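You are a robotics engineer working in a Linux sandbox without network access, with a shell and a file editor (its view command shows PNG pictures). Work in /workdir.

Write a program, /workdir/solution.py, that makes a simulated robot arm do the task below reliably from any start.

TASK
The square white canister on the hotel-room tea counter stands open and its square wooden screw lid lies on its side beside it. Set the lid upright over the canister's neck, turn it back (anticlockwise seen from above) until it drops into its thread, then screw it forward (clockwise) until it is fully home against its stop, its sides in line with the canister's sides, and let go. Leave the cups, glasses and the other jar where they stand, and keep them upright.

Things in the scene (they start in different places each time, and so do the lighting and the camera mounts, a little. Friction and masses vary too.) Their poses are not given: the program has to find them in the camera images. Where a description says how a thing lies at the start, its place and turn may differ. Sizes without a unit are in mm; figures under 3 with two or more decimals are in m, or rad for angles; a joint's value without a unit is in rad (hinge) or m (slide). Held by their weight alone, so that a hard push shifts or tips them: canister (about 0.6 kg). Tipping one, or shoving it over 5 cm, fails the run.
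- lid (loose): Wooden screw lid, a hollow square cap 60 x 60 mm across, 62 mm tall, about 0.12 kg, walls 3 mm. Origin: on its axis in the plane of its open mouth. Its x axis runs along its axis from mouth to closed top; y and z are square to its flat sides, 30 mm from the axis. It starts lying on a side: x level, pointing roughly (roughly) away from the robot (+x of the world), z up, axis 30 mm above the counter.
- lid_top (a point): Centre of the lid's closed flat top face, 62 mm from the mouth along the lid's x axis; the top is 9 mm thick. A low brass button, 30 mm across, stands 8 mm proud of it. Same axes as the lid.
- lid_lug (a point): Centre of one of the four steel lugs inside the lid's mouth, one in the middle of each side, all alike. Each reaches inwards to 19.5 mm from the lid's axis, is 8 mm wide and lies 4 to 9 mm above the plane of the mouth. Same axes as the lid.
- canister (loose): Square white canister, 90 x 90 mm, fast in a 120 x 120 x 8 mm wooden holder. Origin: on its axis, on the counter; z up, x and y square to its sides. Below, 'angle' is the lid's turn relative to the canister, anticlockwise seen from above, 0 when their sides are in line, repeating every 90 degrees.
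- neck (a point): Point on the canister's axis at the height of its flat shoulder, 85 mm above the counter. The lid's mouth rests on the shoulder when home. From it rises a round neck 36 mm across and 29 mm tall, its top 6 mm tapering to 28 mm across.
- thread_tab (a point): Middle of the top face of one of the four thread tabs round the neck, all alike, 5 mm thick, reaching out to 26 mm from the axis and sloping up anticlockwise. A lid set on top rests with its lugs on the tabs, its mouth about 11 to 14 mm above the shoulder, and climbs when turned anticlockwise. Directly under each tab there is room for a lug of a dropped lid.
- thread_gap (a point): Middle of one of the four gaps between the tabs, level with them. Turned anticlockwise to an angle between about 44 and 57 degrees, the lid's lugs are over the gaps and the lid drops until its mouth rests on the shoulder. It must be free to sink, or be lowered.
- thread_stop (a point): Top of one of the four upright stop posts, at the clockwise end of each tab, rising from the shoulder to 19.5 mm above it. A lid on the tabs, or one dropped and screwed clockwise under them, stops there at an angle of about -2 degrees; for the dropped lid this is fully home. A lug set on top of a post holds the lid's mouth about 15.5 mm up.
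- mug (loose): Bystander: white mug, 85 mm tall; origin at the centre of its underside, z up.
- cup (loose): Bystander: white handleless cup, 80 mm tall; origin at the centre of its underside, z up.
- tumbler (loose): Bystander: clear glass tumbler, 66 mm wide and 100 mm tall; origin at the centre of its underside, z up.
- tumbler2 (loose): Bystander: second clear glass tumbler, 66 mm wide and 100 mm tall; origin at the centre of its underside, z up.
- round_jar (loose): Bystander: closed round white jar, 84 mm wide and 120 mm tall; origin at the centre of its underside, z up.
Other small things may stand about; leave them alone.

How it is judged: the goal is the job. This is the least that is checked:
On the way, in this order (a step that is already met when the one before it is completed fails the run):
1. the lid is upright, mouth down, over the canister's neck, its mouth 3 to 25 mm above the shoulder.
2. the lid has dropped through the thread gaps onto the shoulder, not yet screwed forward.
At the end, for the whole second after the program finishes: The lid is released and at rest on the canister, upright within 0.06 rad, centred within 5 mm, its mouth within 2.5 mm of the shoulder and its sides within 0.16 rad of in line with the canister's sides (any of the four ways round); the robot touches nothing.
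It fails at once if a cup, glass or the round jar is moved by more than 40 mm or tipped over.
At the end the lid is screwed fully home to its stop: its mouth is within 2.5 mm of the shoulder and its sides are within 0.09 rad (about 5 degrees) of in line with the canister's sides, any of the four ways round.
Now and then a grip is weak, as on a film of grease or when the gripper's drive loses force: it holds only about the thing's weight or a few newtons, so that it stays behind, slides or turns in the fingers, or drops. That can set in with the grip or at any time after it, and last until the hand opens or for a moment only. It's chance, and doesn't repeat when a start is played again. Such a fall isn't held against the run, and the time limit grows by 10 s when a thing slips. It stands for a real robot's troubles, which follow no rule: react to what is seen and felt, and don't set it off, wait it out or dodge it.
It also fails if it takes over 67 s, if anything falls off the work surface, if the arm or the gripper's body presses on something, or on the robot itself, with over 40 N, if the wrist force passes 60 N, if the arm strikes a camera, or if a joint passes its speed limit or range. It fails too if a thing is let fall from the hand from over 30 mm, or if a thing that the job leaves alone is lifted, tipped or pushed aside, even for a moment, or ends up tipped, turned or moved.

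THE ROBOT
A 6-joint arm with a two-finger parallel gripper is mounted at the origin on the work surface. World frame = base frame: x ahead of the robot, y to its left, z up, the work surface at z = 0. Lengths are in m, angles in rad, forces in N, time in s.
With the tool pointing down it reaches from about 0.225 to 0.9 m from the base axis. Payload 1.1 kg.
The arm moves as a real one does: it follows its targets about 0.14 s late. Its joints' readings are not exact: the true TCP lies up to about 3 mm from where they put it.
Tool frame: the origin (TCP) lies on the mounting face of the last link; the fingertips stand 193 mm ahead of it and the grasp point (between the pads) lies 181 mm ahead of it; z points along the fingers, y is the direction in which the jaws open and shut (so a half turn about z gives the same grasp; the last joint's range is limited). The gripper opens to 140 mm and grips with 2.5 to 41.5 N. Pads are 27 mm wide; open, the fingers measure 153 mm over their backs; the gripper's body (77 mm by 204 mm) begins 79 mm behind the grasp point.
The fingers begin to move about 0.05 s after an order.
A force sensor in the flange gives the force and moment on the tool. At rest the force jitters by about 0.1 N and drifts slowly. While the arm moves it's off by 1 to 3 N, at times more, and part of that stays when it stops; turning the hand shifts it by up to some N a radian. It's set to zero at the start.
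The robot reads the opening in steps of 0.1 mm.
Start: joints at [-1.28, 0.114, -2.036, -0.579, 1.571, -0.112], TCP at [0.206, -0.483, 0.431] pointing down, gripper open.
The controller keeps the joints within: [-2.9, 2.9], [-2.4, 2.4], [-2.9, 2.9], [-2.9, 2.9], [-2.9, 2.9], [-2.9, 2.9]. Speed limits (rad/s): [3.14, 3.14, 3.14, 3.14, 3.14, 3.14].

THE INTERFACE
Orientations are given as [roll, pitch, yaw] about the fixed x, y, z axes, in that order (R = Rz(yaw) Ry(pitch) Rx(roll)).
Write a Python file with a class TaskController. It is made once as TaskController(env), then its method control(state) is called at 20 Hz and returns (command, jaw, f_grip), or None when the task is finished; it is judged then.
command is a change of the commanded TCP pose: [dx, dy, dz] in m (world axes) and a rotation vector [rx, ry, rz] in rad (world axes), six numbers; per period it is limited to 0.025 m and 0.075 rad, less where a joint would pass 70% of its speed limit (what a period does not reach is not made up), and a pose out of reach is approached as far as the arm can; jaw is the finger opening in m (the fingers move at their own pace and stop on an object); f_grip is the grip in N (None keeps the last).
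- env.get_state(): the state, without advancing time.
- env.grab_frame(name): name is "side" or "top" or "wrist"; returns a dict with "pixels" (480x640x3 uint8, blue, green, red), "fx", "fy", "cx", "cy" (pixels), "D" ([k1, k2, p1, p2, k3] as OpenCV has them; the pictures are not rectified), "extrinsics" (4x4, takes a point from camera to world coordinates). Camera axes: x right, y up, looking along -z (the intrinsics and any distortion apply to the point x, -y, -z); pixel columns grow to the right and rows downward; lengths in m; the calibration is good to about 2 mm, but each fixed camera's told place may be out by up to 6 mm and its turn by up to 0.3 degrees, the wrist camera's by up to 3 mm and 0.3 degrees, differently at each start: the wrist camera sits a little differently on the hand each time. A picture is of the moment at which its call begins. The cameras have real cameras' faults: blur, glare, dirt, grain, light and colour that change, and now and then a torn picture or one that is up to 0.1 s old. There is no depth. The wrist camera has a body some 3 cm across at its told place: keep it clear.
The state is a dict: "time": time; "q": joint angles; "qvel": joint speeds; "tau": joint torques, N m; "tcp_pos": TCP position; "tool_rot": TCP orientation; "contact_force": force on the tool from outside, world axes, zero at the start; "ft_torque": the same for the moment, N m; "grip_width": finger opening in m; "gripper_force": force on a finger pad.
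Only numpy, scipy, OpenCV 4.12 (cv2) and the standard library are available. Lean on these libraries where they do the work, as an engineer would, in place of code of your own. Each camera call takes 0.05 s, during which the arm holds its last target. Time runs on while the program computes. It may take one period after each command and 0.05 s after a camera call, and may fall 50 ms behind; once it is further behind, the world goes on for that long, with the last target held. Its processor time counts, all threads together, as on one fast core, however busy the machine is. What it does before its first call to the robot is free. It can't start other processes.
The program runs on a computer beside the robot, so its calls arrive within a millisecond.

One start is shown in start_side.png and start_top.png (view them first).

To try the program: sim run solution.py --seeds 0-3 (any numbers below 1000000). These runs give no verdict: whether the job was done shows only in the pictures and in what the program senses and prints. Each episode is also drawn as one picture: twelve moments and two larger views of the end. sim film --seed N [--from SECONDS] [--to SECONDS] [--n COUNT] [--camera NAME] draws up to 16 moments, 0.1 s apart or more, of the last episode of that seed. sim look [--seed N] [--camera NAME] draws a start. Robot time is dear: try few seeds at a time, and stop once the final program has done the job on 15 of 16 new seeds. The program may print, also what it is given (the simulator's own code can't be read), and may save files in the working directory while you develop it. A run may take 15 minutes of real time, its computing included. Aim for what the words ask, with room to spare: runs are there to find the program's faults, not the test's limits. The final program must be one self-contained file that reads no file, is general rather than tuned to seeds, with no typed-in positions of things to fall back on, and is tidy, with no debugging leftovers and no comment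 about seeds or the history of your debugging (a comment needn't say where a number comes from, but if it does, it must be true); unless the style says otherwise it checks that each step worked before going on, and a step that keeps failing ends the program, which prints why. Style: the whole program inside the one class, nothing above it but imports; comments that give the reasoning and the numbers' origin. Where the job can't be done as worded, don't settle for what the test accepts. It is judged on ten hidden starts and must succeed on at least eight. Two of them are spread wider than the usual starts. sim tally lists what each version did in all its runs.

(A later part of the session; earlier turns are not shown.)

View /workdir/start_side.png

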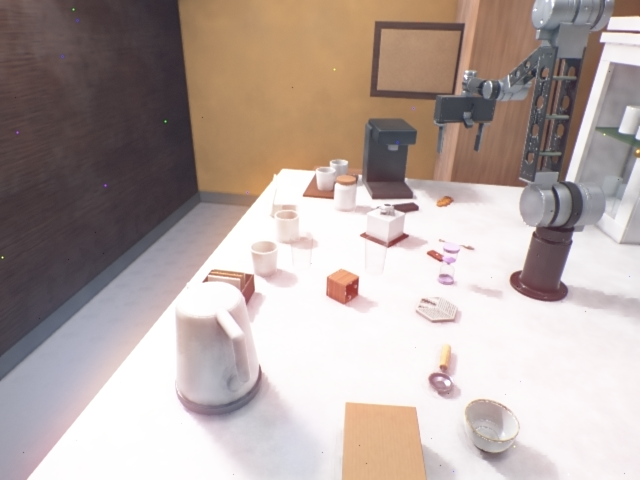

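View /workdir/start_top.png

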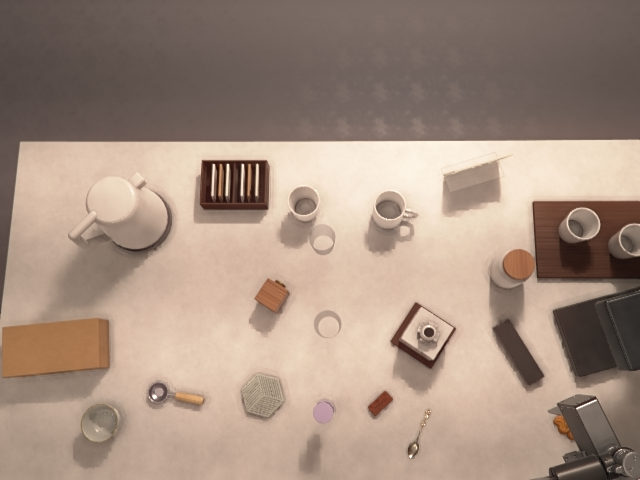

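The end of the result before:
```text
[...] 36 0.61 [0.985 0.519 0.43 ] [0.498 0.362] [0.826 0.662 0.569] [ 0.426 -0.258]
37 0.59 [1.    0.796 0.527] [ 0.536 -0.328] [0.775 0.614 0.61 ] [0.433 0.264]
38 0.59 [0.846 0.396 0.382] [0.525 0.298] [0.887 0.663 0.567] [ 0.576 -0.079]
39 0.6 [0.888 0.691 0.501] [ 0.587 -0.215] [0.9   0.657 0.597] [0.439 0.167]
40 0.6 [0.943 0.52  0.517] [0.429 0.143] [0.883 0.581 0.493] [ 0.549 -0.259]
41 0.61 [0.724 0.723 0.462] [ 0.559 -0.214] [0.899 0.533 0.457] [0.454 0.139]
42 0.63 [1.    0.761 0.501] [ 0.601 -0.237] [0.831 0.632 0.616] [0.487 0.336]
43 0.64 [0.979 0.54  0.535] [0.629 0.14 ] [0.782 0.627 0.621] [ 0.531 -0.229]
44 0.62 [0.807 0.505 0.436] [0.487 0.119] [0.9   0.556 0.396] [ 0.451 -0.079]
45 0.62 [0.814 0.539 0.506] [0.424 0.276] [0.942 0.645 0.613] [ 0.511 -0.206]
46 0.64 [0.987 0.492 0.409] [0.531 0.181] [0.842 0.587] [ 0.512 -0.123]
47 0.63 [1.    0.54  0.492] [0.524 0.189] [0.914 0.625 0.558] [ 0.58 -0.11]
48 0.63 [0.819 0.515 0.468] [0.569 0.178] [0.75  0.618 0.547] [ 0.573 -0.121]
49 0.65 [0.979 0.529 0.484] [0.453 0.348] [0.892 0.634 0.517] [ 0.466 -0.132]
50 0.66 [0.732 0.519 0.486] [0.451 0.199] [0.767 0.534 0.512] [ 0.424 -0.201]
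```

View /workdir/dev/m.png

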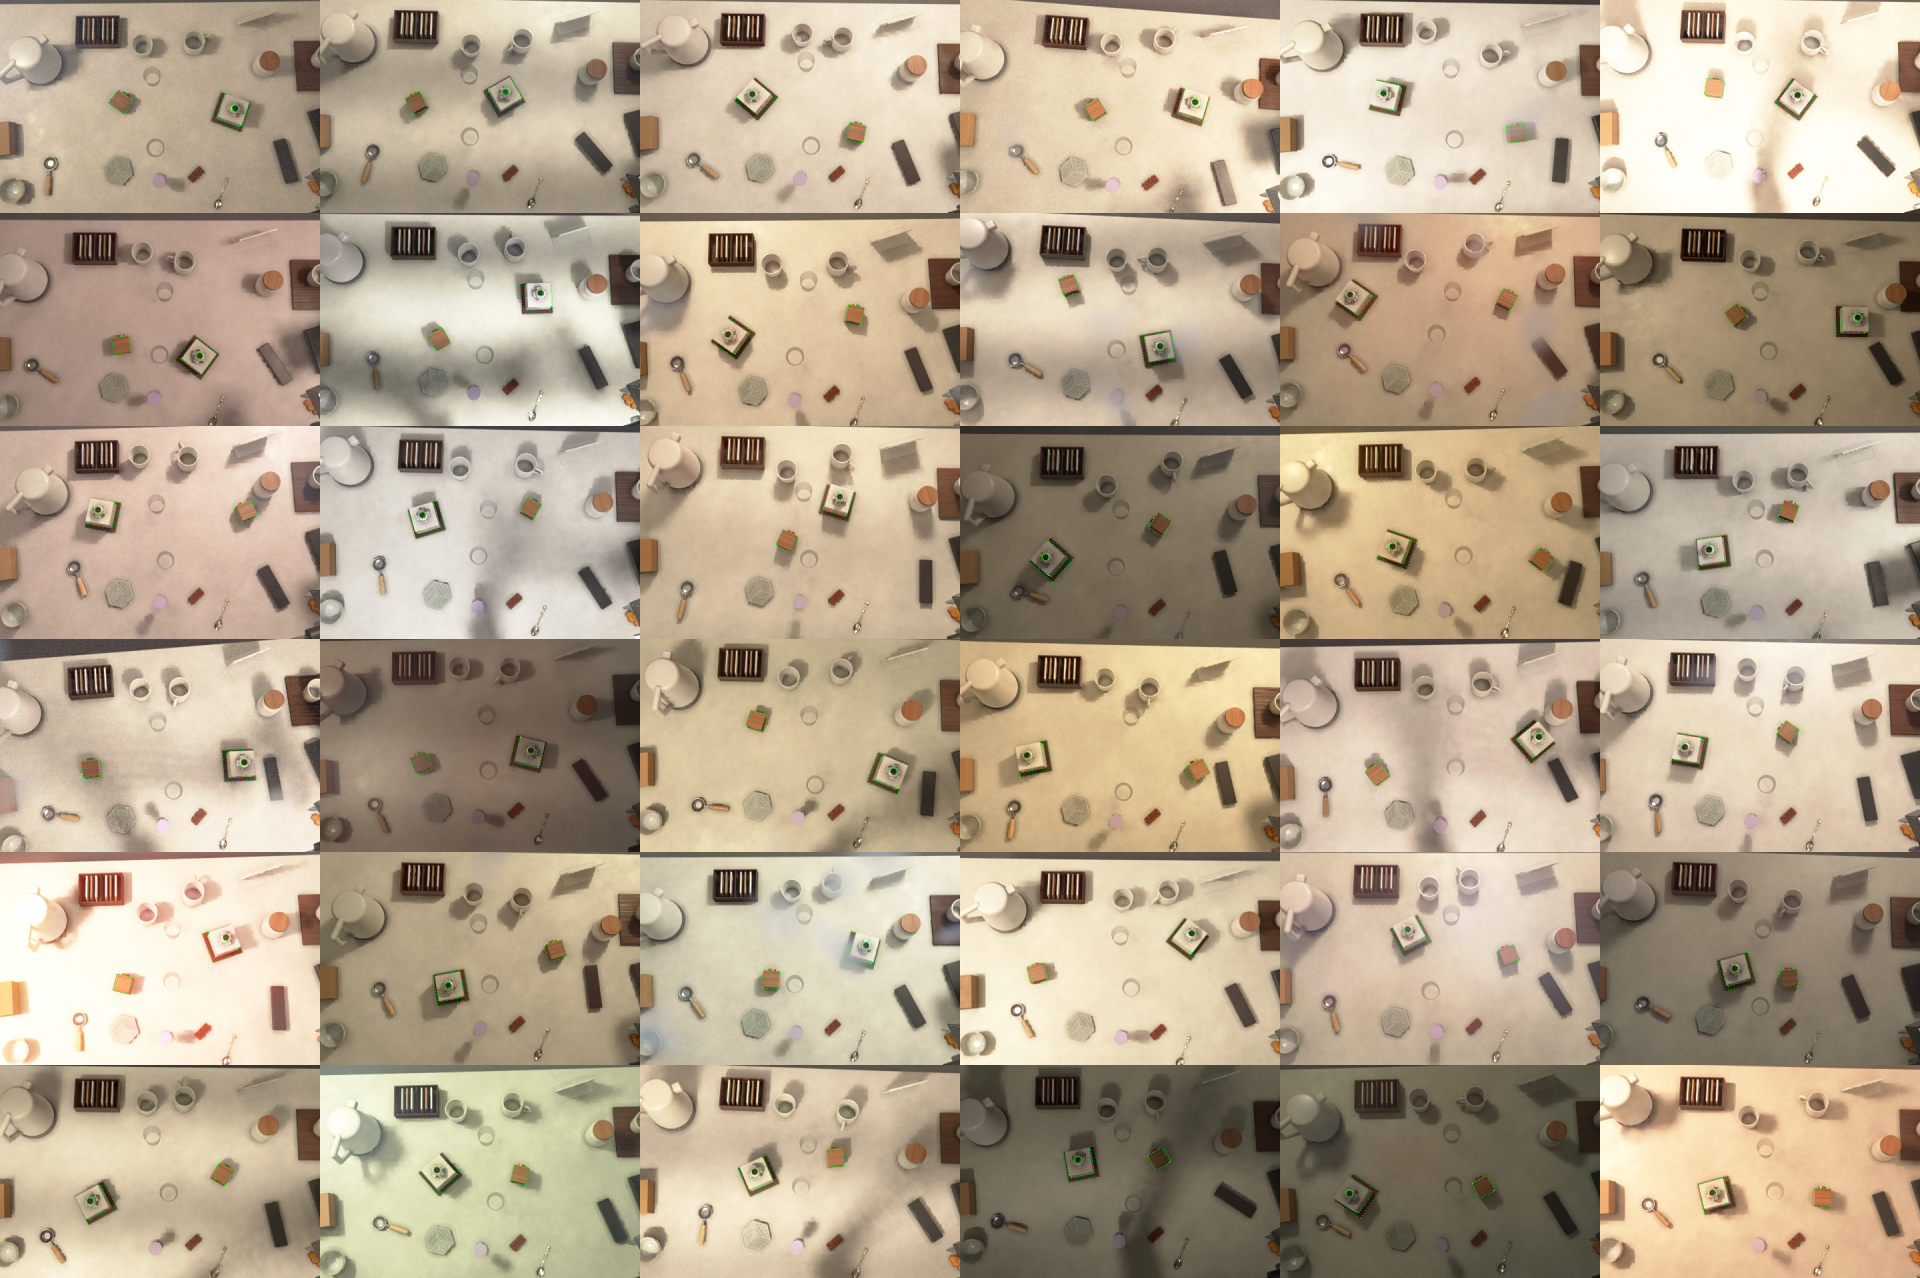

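```bash
cd /workdir; ls dev; cat > dev/part_job.py <<'E'
    # ---- Choices.
    TRAVEL_HEIGHT = 0.20            # a carried lid then clears the 120 mm jar by 25 mm
    OPEN, AJAR = 0.140, 0.082       # ajar leaves 11 mm beside the lid and keeps off the neighbours
    GRIP = 35.0
    # How far a pose found by searching may be out, as a covariance of (shift, turn).
    ON_COUNTER = np.diag([0.01, 0.01, 0.003, 0, 0, 0.2]) ** 2
    # Where each unknown sits in the filter's state; 0:6 is the camera mount, 6:12 the joints.
    SLOT = {"canister": slice(12, 18), "lid": slice(18, 24)}

    def __init__(self, env):
        self.env = env
        self.state = env.get_state()
        self.mount_error, self.joint_error = np.zeros(6), np.zeros(6)
        # Deviations to match the stated bounds: mount 3 mm and 0.3 degrees, TCP 3 mm.
        self.covariance = np.diag([0.0017] * 3 + [0.003] * 3 + [0.002] * 6 + [0] * 12) ** 2
        self.pose = {}
        self.edges = {"canister": self.canister_edges, "lid": self.lid_edges}
        self.target = self.tool()
        self.hand = np.r_[self.grasp_point(), self.bearing(self.target[:, 0]), 0.0]
        self.jaw = self.OPEN
        self.overview = None    # the latest picture from the top camera
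        self.held = None        # the lid's pose in the tool frame while it is gripped
        self.job = self.run()

    def control(self, state):
        self.state = state
        try:
            return next(self.job, None)
        except self.Setback as reason:
            print(f"Giving up: {reason}.")
            return None

    # ------------------------------------------------------------------ the job

    def run(self):
        self.overview = self.picture("top")
        yield from self.find_canister()
        yield from self.find_lid()
        yield from self.pick_up()
        yield from self.set_on_neck()
        yield from self.let_go()
        yield from self.lid_on_neck()
        yield from self.screw()
        yield from self.let_go()
        yield from self.lid_on_neck()

    def find_canister(self):
        found = sorted(self.scan(self.overview, self.canister_edges, 0.0), key=lambda f: -f[0])
        for _, pose in found[:3]:
            self.pose["canister"] = pose
            heading = self.setting_heading(np.radians(70))
            yield from self.look_down_at(pose, (heading + self.bearing(pose[:, 3])) / 2)
            if self.acquire("canister", self.picture("wrist"), pose):
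                break
        else:
            raise self.Setback("the canister is not to be seen")
        # A second look, from nearly the posture in which the lid will be set down, so that the
        # arm's errors are known there. From 0.1 m back the gripper's body does not hide the holder.
        back = pose[:2, 3] - 0.1 * np.array([np.cos(heading), np.sin(heading)])
        yield from self.move([*back, self.TRAVEL_HEIGHT, heading, np.radians(55)])
        yield from self.settle()
        self.observe("canister", self.picture("wrist"))

    def find_lid(self):
        found = sorted(self.scan_for_lid(self.overview), key=lambda f: -f[0])
        for _, pose in found[:3]:
            yield from self.look_down_at(pose, self.hand[3])
            view = self.picture("wrist")
            if self.acquire("lid", view, pose):
                return
        raise self.Setback("the lid is not to be seen on the counter")

    def pick_up(self):
        axis = self.pose["lid"][:3, 2]
        heading = self.bearing(axis)
        lean, offset = np.radians(-20), 0.012 * axis + [0, 0, 0.006]
        self.jaw = self.AJAR
        for above in (0.12, 0.0):
            heading = self.bearing(self.pose["lid"][:3, 2])
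            yield from self.move([*(self.pose["lid"][:3, 3] + offset + [0, 0, above]), heading, lean])
            yield from self.settle()
            self.observe("lid", self.picture("wrist"))
        yield from self.grip()
        self.lid_in_hand()
        yield from self.move(self.hand + [0, 0, 0.02, 0, 0])
        yield from self.settle()
        self.lid_in_hand()
        yield from self.rise()

    def setting_heading(self, lean):
        """A heading for the hand that puts the lugs on the tabs and suits the arm.

        Leaning away from the base would swing the long wrist link down among the glasses. So the
        hand points across the arm's plane, from the middle of the counter where nothing is tall.
        """
        canister = self.pose["canister"]
        outward = self.bearing(canister[:, 3])
        wish = outward + np.copysign(np.radians(110), outward) * (lean > 0.3)
        # The tabs carry the lugs from -2 to 44 degrees: use 21 +- 9.
        middle = self.nearest(self.bearing(canister[:, 0]) + np.radians(21), wish, self.QUARTER)
        options = [np.clip(wish, m - np.radians(9), m + np.radians(9))
                   for m in middle + self.QUARTER * np.array([-1, 0, 1])]
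        for heading in sorted(options, key=lambda h: abs(h - wish)):
            if all(self.reachable([*canister[:2, 3], z, heading, lean]) for z in (0.12, self.TRAVEL_HEIGHT)):
                return heading
        raise self.Setback("the canister is out of reach")

    def hand_over_neck(self, mouth_height, heading):
        """The hand pose that holds the lid upright on the canister's axis."""
        hand = np.array([0, 0, 0, heading, np.arctan2(self.held[0, 2], -self.held[2, 2])])
        centre = self.pose["canister"][:3, 3] + [0, 0, self.SHOULDER + mouth_height + self.HALF_HEIGHT]
        hand[:3] = centre - (self.tool_frame(hand) @ self.held)[:3, 3]
        return hand

    def mouth_height(self, lid):
        return lid[2, 3] - self.HALF_HEIGHT - self.SHOULDER - self.pose["canister"][2, 3]

    def thread_angle(self, lid):
        """The lid's turn on the canister, between -20 and 70 degrees."""
        turn = self.bearing(lid[:, 0]) - self.bearing(self.pose["canister"][:, 0])
        return self.nearest(turn, np.radians(25), self.QUARTER)

    def set_on_neck(self):
        heading = self.setting_heading(self.hand_over_neck(0, 0)[4])
        yield from self.move(self.hand_over_neck(0.06, heading))
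        yield from self.settle()
        self.lid_in_hand()
        yield from self.move_exactly(self.hand_over_neck(0.031, heading))
        yield from self.lower(0.024)
        self.pose["lid"] = self.tool() @ self.held

    def lid_on_neck(self):
        """Looks whether the lid sits on the neck; if so, the poses of both are brought up to date."""
        lid = self.pose["lid"]
        heading = self.nearest(self.bearing(lid[:, 0]), self.bearing(lid[:, 3]), self.QUARTER)
        yield from self.move([*lid[:2, 3], self.TRAVEL_HEIGHT + 0.02, heading, 0])
        yield from self.settle()
        view = self.picture("wrist")
        self.loosen("lid", lid, [0.003, 0.003, 0.005, 0.01, 0.01, 0.05])
        self.observe("lid", view)
        view["blinds"].append((self.pose["lid"], self.LID * 1.1))
        self.loosen("canister", self.pose["canister"], [0.002, 0.002, 0, 0, 0, 0.03])
        self.observe("canister", view)

    def screw(self):
        lid = self.pose["lid"]
        heading = self.nearest(self.bearing(lid[:, 0]), self.hand[3], self.QUARTER)
        in_line = heading - self.thread_angle(lid)
        self.jaw = self.AJAR
        yield from self.move_exactly([*(lid[:3, 3] + [0, 0, 0.005]), heading, 0])
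        yield from self.grip()
        axis = self.pose["canister"][:2, 3]
        yield from self.move([*axis, self.hand[2] + 0.002, in_line + self.GAP_ANGLE, 0], pace=0.4)
        yield from self.settle()
        yield from self.lower(0.019)
        yield from self.move(self.hand + [0, 0, 0, self.STOP_ANGLE - self.GAP_ANGLE + 0.15, 0], pace=0.4)
        yield from self.settle()
        yield from self.move(self.hand + [0, 0, 0, -0.21, 0], pace=0.1)
        yield from self.settle()
        self.pose["lid"] = self.tool() @ self.held

    def grip(self):
        self.jaw = 0.0
        yield from self.wait(0.5)
        if abs(self.state["grip_width"] - 2 * self.HALF_WIDTH) > 0.004:
            raise self.Setback("the fingers did not close on the lid's flat sides")
        # The jaws centre the lid and square it to themselves; the rest of its pose is as seen.
        held = np.linalg.inv(self.tool()) @ self.pose["lid"]
        side = held[:3, np.abs(held[1, :3]).argmax()]
        self.held = self.nudged(held, np.r_[0, -held[1, 3], 0, np.cross(side, [0, np.sign(side[1]), 0])])

    def let_go(self):
        self.held, self.jaw = None, self.AJAR
        yield from self.wait(0.3)
        yield from self.rise()
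        self.jaw = self.OPEN

    def lower(self, depth):
        """Goes down by at most depth, until the lid rests on something; says whether it does."""
        tare = self.state["contact_force"].copy()
        floor = self.hand[2] - depth
        while self.hand[2] > floor:
            yield self.command(self.hand - [0, 0, 0.0005, 0, 0])
            if (self.state["contact_force"] - tare)[2] > 4:
                break
        yield from self.wait(0.3)
        while (self.state["contact_force"] - tare)[2] > 2:
            yield self.command(self.hand + [0, 0, 0.0002, 0, 0])
        yield from self.wait(0.3)

    # ------------------------------------------------------------------ motion

    def tool(self):
        """Best estimate of the true TCP pose."""
        return self.forward(self.state["q"] + self.joint_error)[0]

    def grasp_point(self):
        return self.to_world(self.tool(), np.array([0, 0, self.GRASP_REACH]))

    def command(self, hand):
        """One period's command towards a hand pose, allowing for the joints' reading errors."""
        target = self.forward(self.inverse(hand) - self.joint_error)[0]
        turn = Rotation.from_matrix(target[:3, :3] @ self.target[:3, :3].T).as_rotvec()
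        change = np.r_[target[:3, 3] - self.target[:3, 3], turn]
        self.hand, self.target = hand, target
        return change, self.jaw, self.GRIP

    def wait(self, seconds):
        for _ in range(round(seconds / self.PERIOD)):
            yield self.command(self.hand)

    def settle(self):
        """Waits out the arm's 0.14 s lag, and then (at most 0.5 s) until it stands still."""
        yield from self.wait(0.2)
        for _ in range(10):
            before = self.grasp_point()
            yield self.command(self.hand)
            if np.linalg.norm(self.grasp_point() - before) < 0.0001:
                return

    def move(self, goal, pace=1.0):
        """A straight, smoothly started and ended move to a hand pose."""
        start, span = self.hand, np.array(goal) - self.hand
        knots = np.linspace(0, 1, 16)
        hands = start + knots[:, None] * span
        joints = np.array([self.inverse(hand) for hand in hands])
        if not np.all(np.abs(joints) < self.JOINT_RANGE - 0.02):
            raise self.Setback("the arm cannot reach where it has to go")
        tcp = np.array([self.tool_frame(hand)[:3, 3] for hand in hands])
        # Periods for each piece at about 80% of the interface's limits, so no command is cut short.
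        periods = np.maximum(np.linalg.norm(np.diff(tcp, axis=0), axis=1) / 0.02,
                             np.abs(np.diff(joints, axis=0)).max(1) / 0.085)
        clock = np.r_[0, np.cumsum(np.maximum(periods, np.hypot(*span[3:]) * knots[1] / 0.06))] / pace
        progress = np.interp(np.arange(1, clock[-1] + 1.001), clock, knots)
        ramp = np.hanning(12 if clock[-1] > 3 else 8)[1:-1]
        for share in np.cumsum(np.convolve(np.diff(np.r_[0, progress]), ramp / ramp.sum())):
            yield self.command(start + share * span)

    def move_exactly(self, goal):
        """A move, then a trim for the half millimetre by which the arm sags off its target."""
        yield from self.move(goal)
        yield from self.settle()
        yield self.command(self.hand + np.r_[np.clip(self.hand[:3] - self.grasp_point(), -0.002, 0.002), 0, 0])
        yield from self.wait(0.2)

    def rise(self):
        if self.hand[2] < self.TRAVEL_HEIGHT:
            yield from self.move([*self.hand[:2], self.TRAVEL_HEIGHT, *self.hand[3:]])

    def look_down_at(self, pose, heading):
        """Brings the wrist camera, which sits 75 mm off the tool's axis, straight over a thing."""
        outward = self.bearing(pose[:, 3])
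        heading = np.clip(heading, outward - self.QUARTER, outward + self.QUARTER)
        place = pose[:2, 3] - 0.075 * np.array([np.cos(heading), np.sin(heading)])
        yield from self.move([*place, self.TRAVEL_HEIGHT + 0.02, heading, 0])
        yield from self.settle()

    # ------------------------------------------------------------------ estimation

    def loosen(self, name, pose, deviations):
        """Starts a thing's estimate afresh, because it is newly found or may have been moved."""
        slot = self.SLOT[name]
        self.pose[name] = pose
        self.covariance[slot, :] = self.covariance[:, slot] = 0
        self.covariance[slot, slot] = np.diag(deviations) ** 2

    def acquire(self, name, view, guess):
        """Finds a thing on the counter near where the top camera saw it; says whether it is there."""
        guess = guess.copy()
        guess[2, 3] = self.HALF_WIDTH if name == "lid" else 0.0
        turned = [self.nudged(guess, np.r_[np.zeros(5), a]) for a in np.radians(range(-45, 45, 5))]
        pose = self.search(view, self.edges[name], turned, self.grid(0.024, 0.002))[0]
        if name == "lid":
            twist = self.fit(view, self.lid_edges, pose, self.ON_COUNTER)[0]
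            pose = self.which_way_up(view, self.nudged(pose, twist))
        self.loosen(name, pose, [0.01, 0.01, 0, 0, 0, 0.1])
        return self.observe(name, view)

    def which_way_up(self, view, cube):
        """The lid's pose, given the upright cube that fits its outline from above."""
        def button(pose):
            strip = np.array([[0, y, z] for y in (-0.01, -0.005, 0, 0.005, 0.01) for z in (0.037, 0.038)])
            return np.median(self.redness(view, self.to_world(pose, strip)))

        lying = [cube @ self.frame((0, 0, 0), (0, 0, k * self.QUARTER))
                 @ self.frame((0, 0, 0), (0, self.QUARTER, 0)) for k in range(4)]
        print("button", np.round([button(p) for p in lying], 2))
        pose = max(lying, key=button)
        pose[2, 3] = self.HALF_WIDTH
        return pose

    def observe(self, name, view):
        """Kalman update from a thing's outline in a wrist picture; says whether it was seen."""
        pose = self.pose[name]
        tool, hinges = self.forward(self.state["q"] + self.joint_error)
        # How the thing seems to move for each unknown: against the camera, or by itself.
        effect = np.zeros((6, 24))
        effect[:3, :3] = -tool[:3, :3]
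        pivots = [(view["extrinsics"][:3, 3], axis) for axis in tool[:3, :3].T] + hinges
        for column, (place, axis) in enumerate(pivots, start=3):
            effect[:, column] = -np.r_[np.cross(axis, pose[:3, 3] - place), axis]
        effect[:, self.SLOT[name]] = np.eye(6)
        # 0.3 mm and 2 mrad a picture are allowed for what the model leaves out.
        spread = effect @ self.covariance @ effect.T + np.diag([0.0003] * 3 + [0.002] * 3) ** 2
        across = view["extrinsics"][:3, :2].T
        start = self.search(view, self.edges[name], [pose], self.grid(0.008, 0.001, across))
        twist, info, support = self.fit(view, self.edges[name], pose, spread, *start)
        if support < 0.6:
            return False
        shared = self.covariance @ effect.T
        change = shared @ np.linalg.solve(spread, twist)
        self.covariance -= shared @ np.linalg.solve(np.eye(6) + info @ spread, info) @ shared.T
        self.mount_error += change[:6]
        self.joint_error += change[6:12]
        for thing in self.pose:
            self.pose[thing] = self.nudged(self.pose[thing], change[self.SLOT[thing]])
        return True

    def lid_in_hand(self):
        view, tool = self.picture("wrist"), self.tool()
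        x, y, z = tool[:3, :3].T
        ways = np.array([np.r_[0.005 * x, 0, 0, 0], np.r_[0.005 * z, 0, 0, 0], np.r_[0, 0, 0, 0.1 * y], np.r_[0.001 * y, 0, 0, 0]])
        twist, _, support = self.fit(view, self.lid_edges, tool @ self.held, ways.T @ ways)
        print("inhand", np.round(twist[:3] @ tool[:3, :3] * 1000, 2), np.degrees(twist[3:] @ y).round(2), support)

E
cat dev/part_head.py dev/part_job.py dev/part_vis.py dev/part_geo.py > solution.py
cat > dev/dbg.py <<'E'

import pickle,os,time as _t
np.set_printoptions(precision=2,suppress=True,linewidth=200)
_B=TaskController
class TaskController(_B):
    def __init__(s,env):
        s.log=[];s.views=[];s.tag='';s.id=len(os.listdir('dev/logs'))
        while True:
            try: s.fh=open(f'dev/logs/{s.id}.pkl','xb');break
            except FileExistsError: s.id+=1
        print('LOG',s.id);super().__init__(env)
    def control(s,st):
        try: r=super().control(st)
        except Exception:
            import traceback;print(traceback.format_exc());r=None
        s.log.append(dict(st,tag=s.tag,hand=s.hand.copy(),je=s.joint_error.copy()))
        if r is None or len(s.log)>=10:
            pickle.dump((s.log,s.views),s.fh);s.fh.flush();s.log=[];s.views=[]
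        return r
    def picture(s,n):
        v=super().picture(n);d={k:x for k,x in v.items() if k not in('colour','pale','slope')};d['blinds']=list(d['blinds'])
        d.update(name=n,state=s.state,tag=s.tag,fits=[],pose=dict(s.pose),held=s.held,me=s.mount_error.copy(),je=s.joint_error.copy(),cov=s.covariance.copy());s.views.append(d);v['d']=d;return v
    def fit(s,v,e,p,c,start=None):
        r=super().fit(v,e,p,c,start);s.last=r
        if v['d']['name']=='wrist': v['d']['fits'].append((e.__name__,s.nudged(p,r[0]),r[2]))
        return r
    def observe(s,n,v,*a):
        r=super().observe(n,v,*a);p=s.pose[n]
        print(f"  {s.state['time']:.1f} obs {n} sup {s.last[2]:.2f} tw",s.last[0][:3]*1e3,np.degrees(s.last[0][3:]),'p',p[:3,3]*1e3,*(('m',s.mount_error*1e3,'j',s.joint_error*1e3) if VERB else ()));return r
def _w(n):
    def f(s,*a,**k):
        old=s.tag;s.tag=n
        r=yield from getattr(_B,n)(s,*a,**k)
        s.tag=old;x=''
        if n in('lower','lid_on_neck','screw','turn_home','turn_back'):
            l=s.pose['lid'] if s.held is None else s.tool()@s.held
            x=f"mouth {s.mouth_height(l)*1e3:.1f} angle {np.degrees(s.thread_angle(l)):.1f} tilt {np.degrees(np.arccos(min(1,l[2,2]))):.1f} off {(l-s.pose['canister'])[:2,3]*1e3}"
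        print(f"{s.state['time']:.1f} {n} -> {r} {x}");return r
    setattr(TaskController,n,f)
for _n in 'find_canister find_lid pick_up set_on_neck lower lid_on_neck screw turn_home turn_back put_back'.split():
    if hasattr(_B,_n): _w(_n)
VERB=1
E
cat > dev/go.sh <<'E'
cd /workdir; cat solution.py dev/dbg.py $2 > dev/run.py; sim run dev/run.py --seeds $1
E
cat > dev/lib.py <<'E'
import pickle,sys
exec(open('/workdir/solution.py').read())
np.set_printoptions(precision=2,suppress=True,linewidth=200)
c=TaskController.__new__(TaskController)
def load(i):
    L=[];V=[];f=open(f'/workdir/dev/logs/{i}.pkl','rb')
    while True:
        try:a,b=pickle.load(f);L+=a;V+=b
        except EOFError:return L,V
E
cat > dev/views.py <<'E'
from lib import *
o=[]
for a in sys.argv[1:]:
  i,_,sel=a.partition(':');L,V=load(i)
  for k,v in enumerate(V):
    if (sel and str(k) not in sel.split(',')) or (not sel and v['name']!='wrist'):continue
    im=v['pixels'].copy();v['pale']=im[...,0]
    last={e:(p,s) for e,p,s in v['fits']}
    for e,(p,s) in last.items():
        for u in c.visible(v,getattr(c,e)(v,p,10))[1]: cv2.circle(im,(int(u[0]*16),int(u[1]*16)),16,(0,255,0),-1,cv2.LINE_AA,4)
    cv2.putText(im,f"{i}:{k} {v['state']['time']:.1f} {v['tag']} {[round(s,2) for p,s in last.values()]}",(5,465),0,.7,(0,255,255),2);o.append(im)
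while len(o)%3:o.append(o[0]*0)
cv2.imwrite('/workdir/dev/m.png',np.vstack([np.hstack(o[i:i+3]) for i in range(0,len(o),3)]))
E
cat > dev/tr.py <<'E'
from lib import *
L,V=load(sys.argv[1]);a,b=map(float,sys.argv[2:4]);L=[s for s in L if a<=s['time']<=b]
for s in L[::int(sys.argv[4])]:
    c.state=s;c.joint_error=s['je']
    print(f"{s['time']:.2f} {s['tag'][:6]} z{s['hand'][2]*1e3:.1f} h{np.degrees(s['hand'][3]):.1f}/{np.degrees(s['tool_rot'][2]):.1f} e",((c.grasp_point()-s['hand'][:3])*1e3).round(1),'F',(s['contact_force']-L[0]['contact_force']).round(1),'T',((s['ft_torque']-L[0]['ft_torque'])*1e3).astype(int),f"{s['grip_width']*1e3:.1f} {s['gripper_force']:.0f}")
E
mkdir -p dev/logs; bash dev/go.sh 1; python3 dev/views.py 0
```

View /workdir/dev/m.png

```text
a1.py
a2.py
m.png
m1.png
m2.png
mont.py
p1.pkl
part_geo.py
part_head.py
part_vis.py
probe1.py
t1.py
seed 1: ran (38.66 s, 0.71 s of it while the program computed)
  peaks (forces smoothed over 0.04 s; joint_speed as a share of its limit): {'wrist_N': 9.06, 'joint_speed': 0.56}
  printed:
    LOG 0
      2.8 obs canister sup 0.86 tw [ 0.15 -0.49  4.07] [-0.45 -0.4  -0.88] p [ 563.48 -170.49    0.  ] m [ 0.08 -0.05  1.35 -0.22 -3.7  -0.02] j [-0.02  2.14 -1.93  1.4   1.4  -0.01]
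      5.0 obs canister sup 0.99 tw [ 1.61 -2.64 -4.11] [ 0.16  0.03 -0.11] p [ 563.35 -174.59    0.  ] m [ 3.34  0.87  0.92 -0.49 -2.46  0.87] j [ 0.07  1.09 -2.02  2.25  0.2   0.53]
    5.0 find_canister -> None 
    button [-0.02 -0.02 -0.03  0.36]
      7.5 obs lid sup 1.00 tw [-0.2  -0.05  0.01] [-0.    0.    0.01] p [552.14 308.01  30.  ] m [ 3.35  0.88  0.93 -0.46 -2.47  0.86] j [ 0.07  1.1  -2.02  2.24  0.18  0.53]
    7.5 find_lid -> None 
      9.3 obs lid sup 0.97 tw [-0.82  0.71 -0.04] [ 0.02  0.01 -0.02] p [550.96 308.15  30.  ] m [ 3.1   1.56  1.43 -1.16 -2.34  1.55] j [ 0.07  0.47 -1.8   2.56  0.82  0.93]
      10.5 obs lid sup 0.80 tw [-0.68  0.23  0.16] [-0.08 -0.1  -0.06] p [550.34 308.21  30.  ] m [ 3.37  1.85  1.59 -0.87 -3.36  1.91] j [ 0.06  0.38 -1.74  3.25  1.51  1.12]
    inhand [ 0.05 -0.07  1.81] -6.6 0.881022036075592
    inhand [ 0.13 -0.06  1.59] -5.99 0.8049965500831604
    12.8 pick_up -> None 
    inhand [ 0.34 -0.09  0.39] -2.12 0.8120916485786438
    20.2 lower -> None mouth 14.1 angle 14.2 tilt 0.1 off [-0.37  0.08]
    20.2 set_on_neck -> None 
      23.7 obs lid sup 0.89 tw [ 0.31 -0.79 -2.01] [ 0.29  0.4  -2.03] p [ 562.19 -174.61  128.14] m [ 3.3   1.85  1.6  -0.97 -3.18  1.92] j [ 0.25  0.33 -1.74  3.17  1.52  1.12]
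      23.7 obs canister sup 0.96 tw [-0.64  0.46 -0.25] [-0.16 -0.02 -0.01] p [ 561.68 -173.24    0.  ] m [ 3.48  1.9   1.28 -0.25 -3.58  2.03] j [-0.03  0.66 -1.63  3.45  1.92  1.18]
    23.7 lid_on_neck -> None mouth 12.3 angle 12.2 tilt 0.6 off [ 0.58 -1.33]
    30.7 lower -> None mouth -0.1 angle 50.5 tilt 0.7 off [-0.02  0.31]
    35.6 screw -> None mouth 0.6 angle -5.4 tilt 0.6 off [ 0.29 -0.33]
      37.4 obs lid sup 0.85 tw [ 0.06  0.23 -1.76] [-0.26 -0.04  0.69] p [ 562.03 -173.36  114.89] m [ 3.51  1.9   1.26 -0.2  -3.65  2.05] j [-0.1   0.68 -1.63  3.48  1.97  1.19]
      37.4 obs canister sup 0.96 tw [-0.09  0.85 -0.37] [-0.05 -0.03 -2.75] p [ 561.66 -172.45    0.  ] m [ 3.6   1.82  1.03 -0.21 -3.91  1.93] j [-0.3   0.85 -1.43  3.56  2.06  1.13]
    37.4 lid_on_neck -> None mouth -0.9 angle -2.0 tilt 0.4 off [ 0.46 -0.98]
seed 1 drawn, picture: /workdir/pics/film_2_1.png
1 run
```

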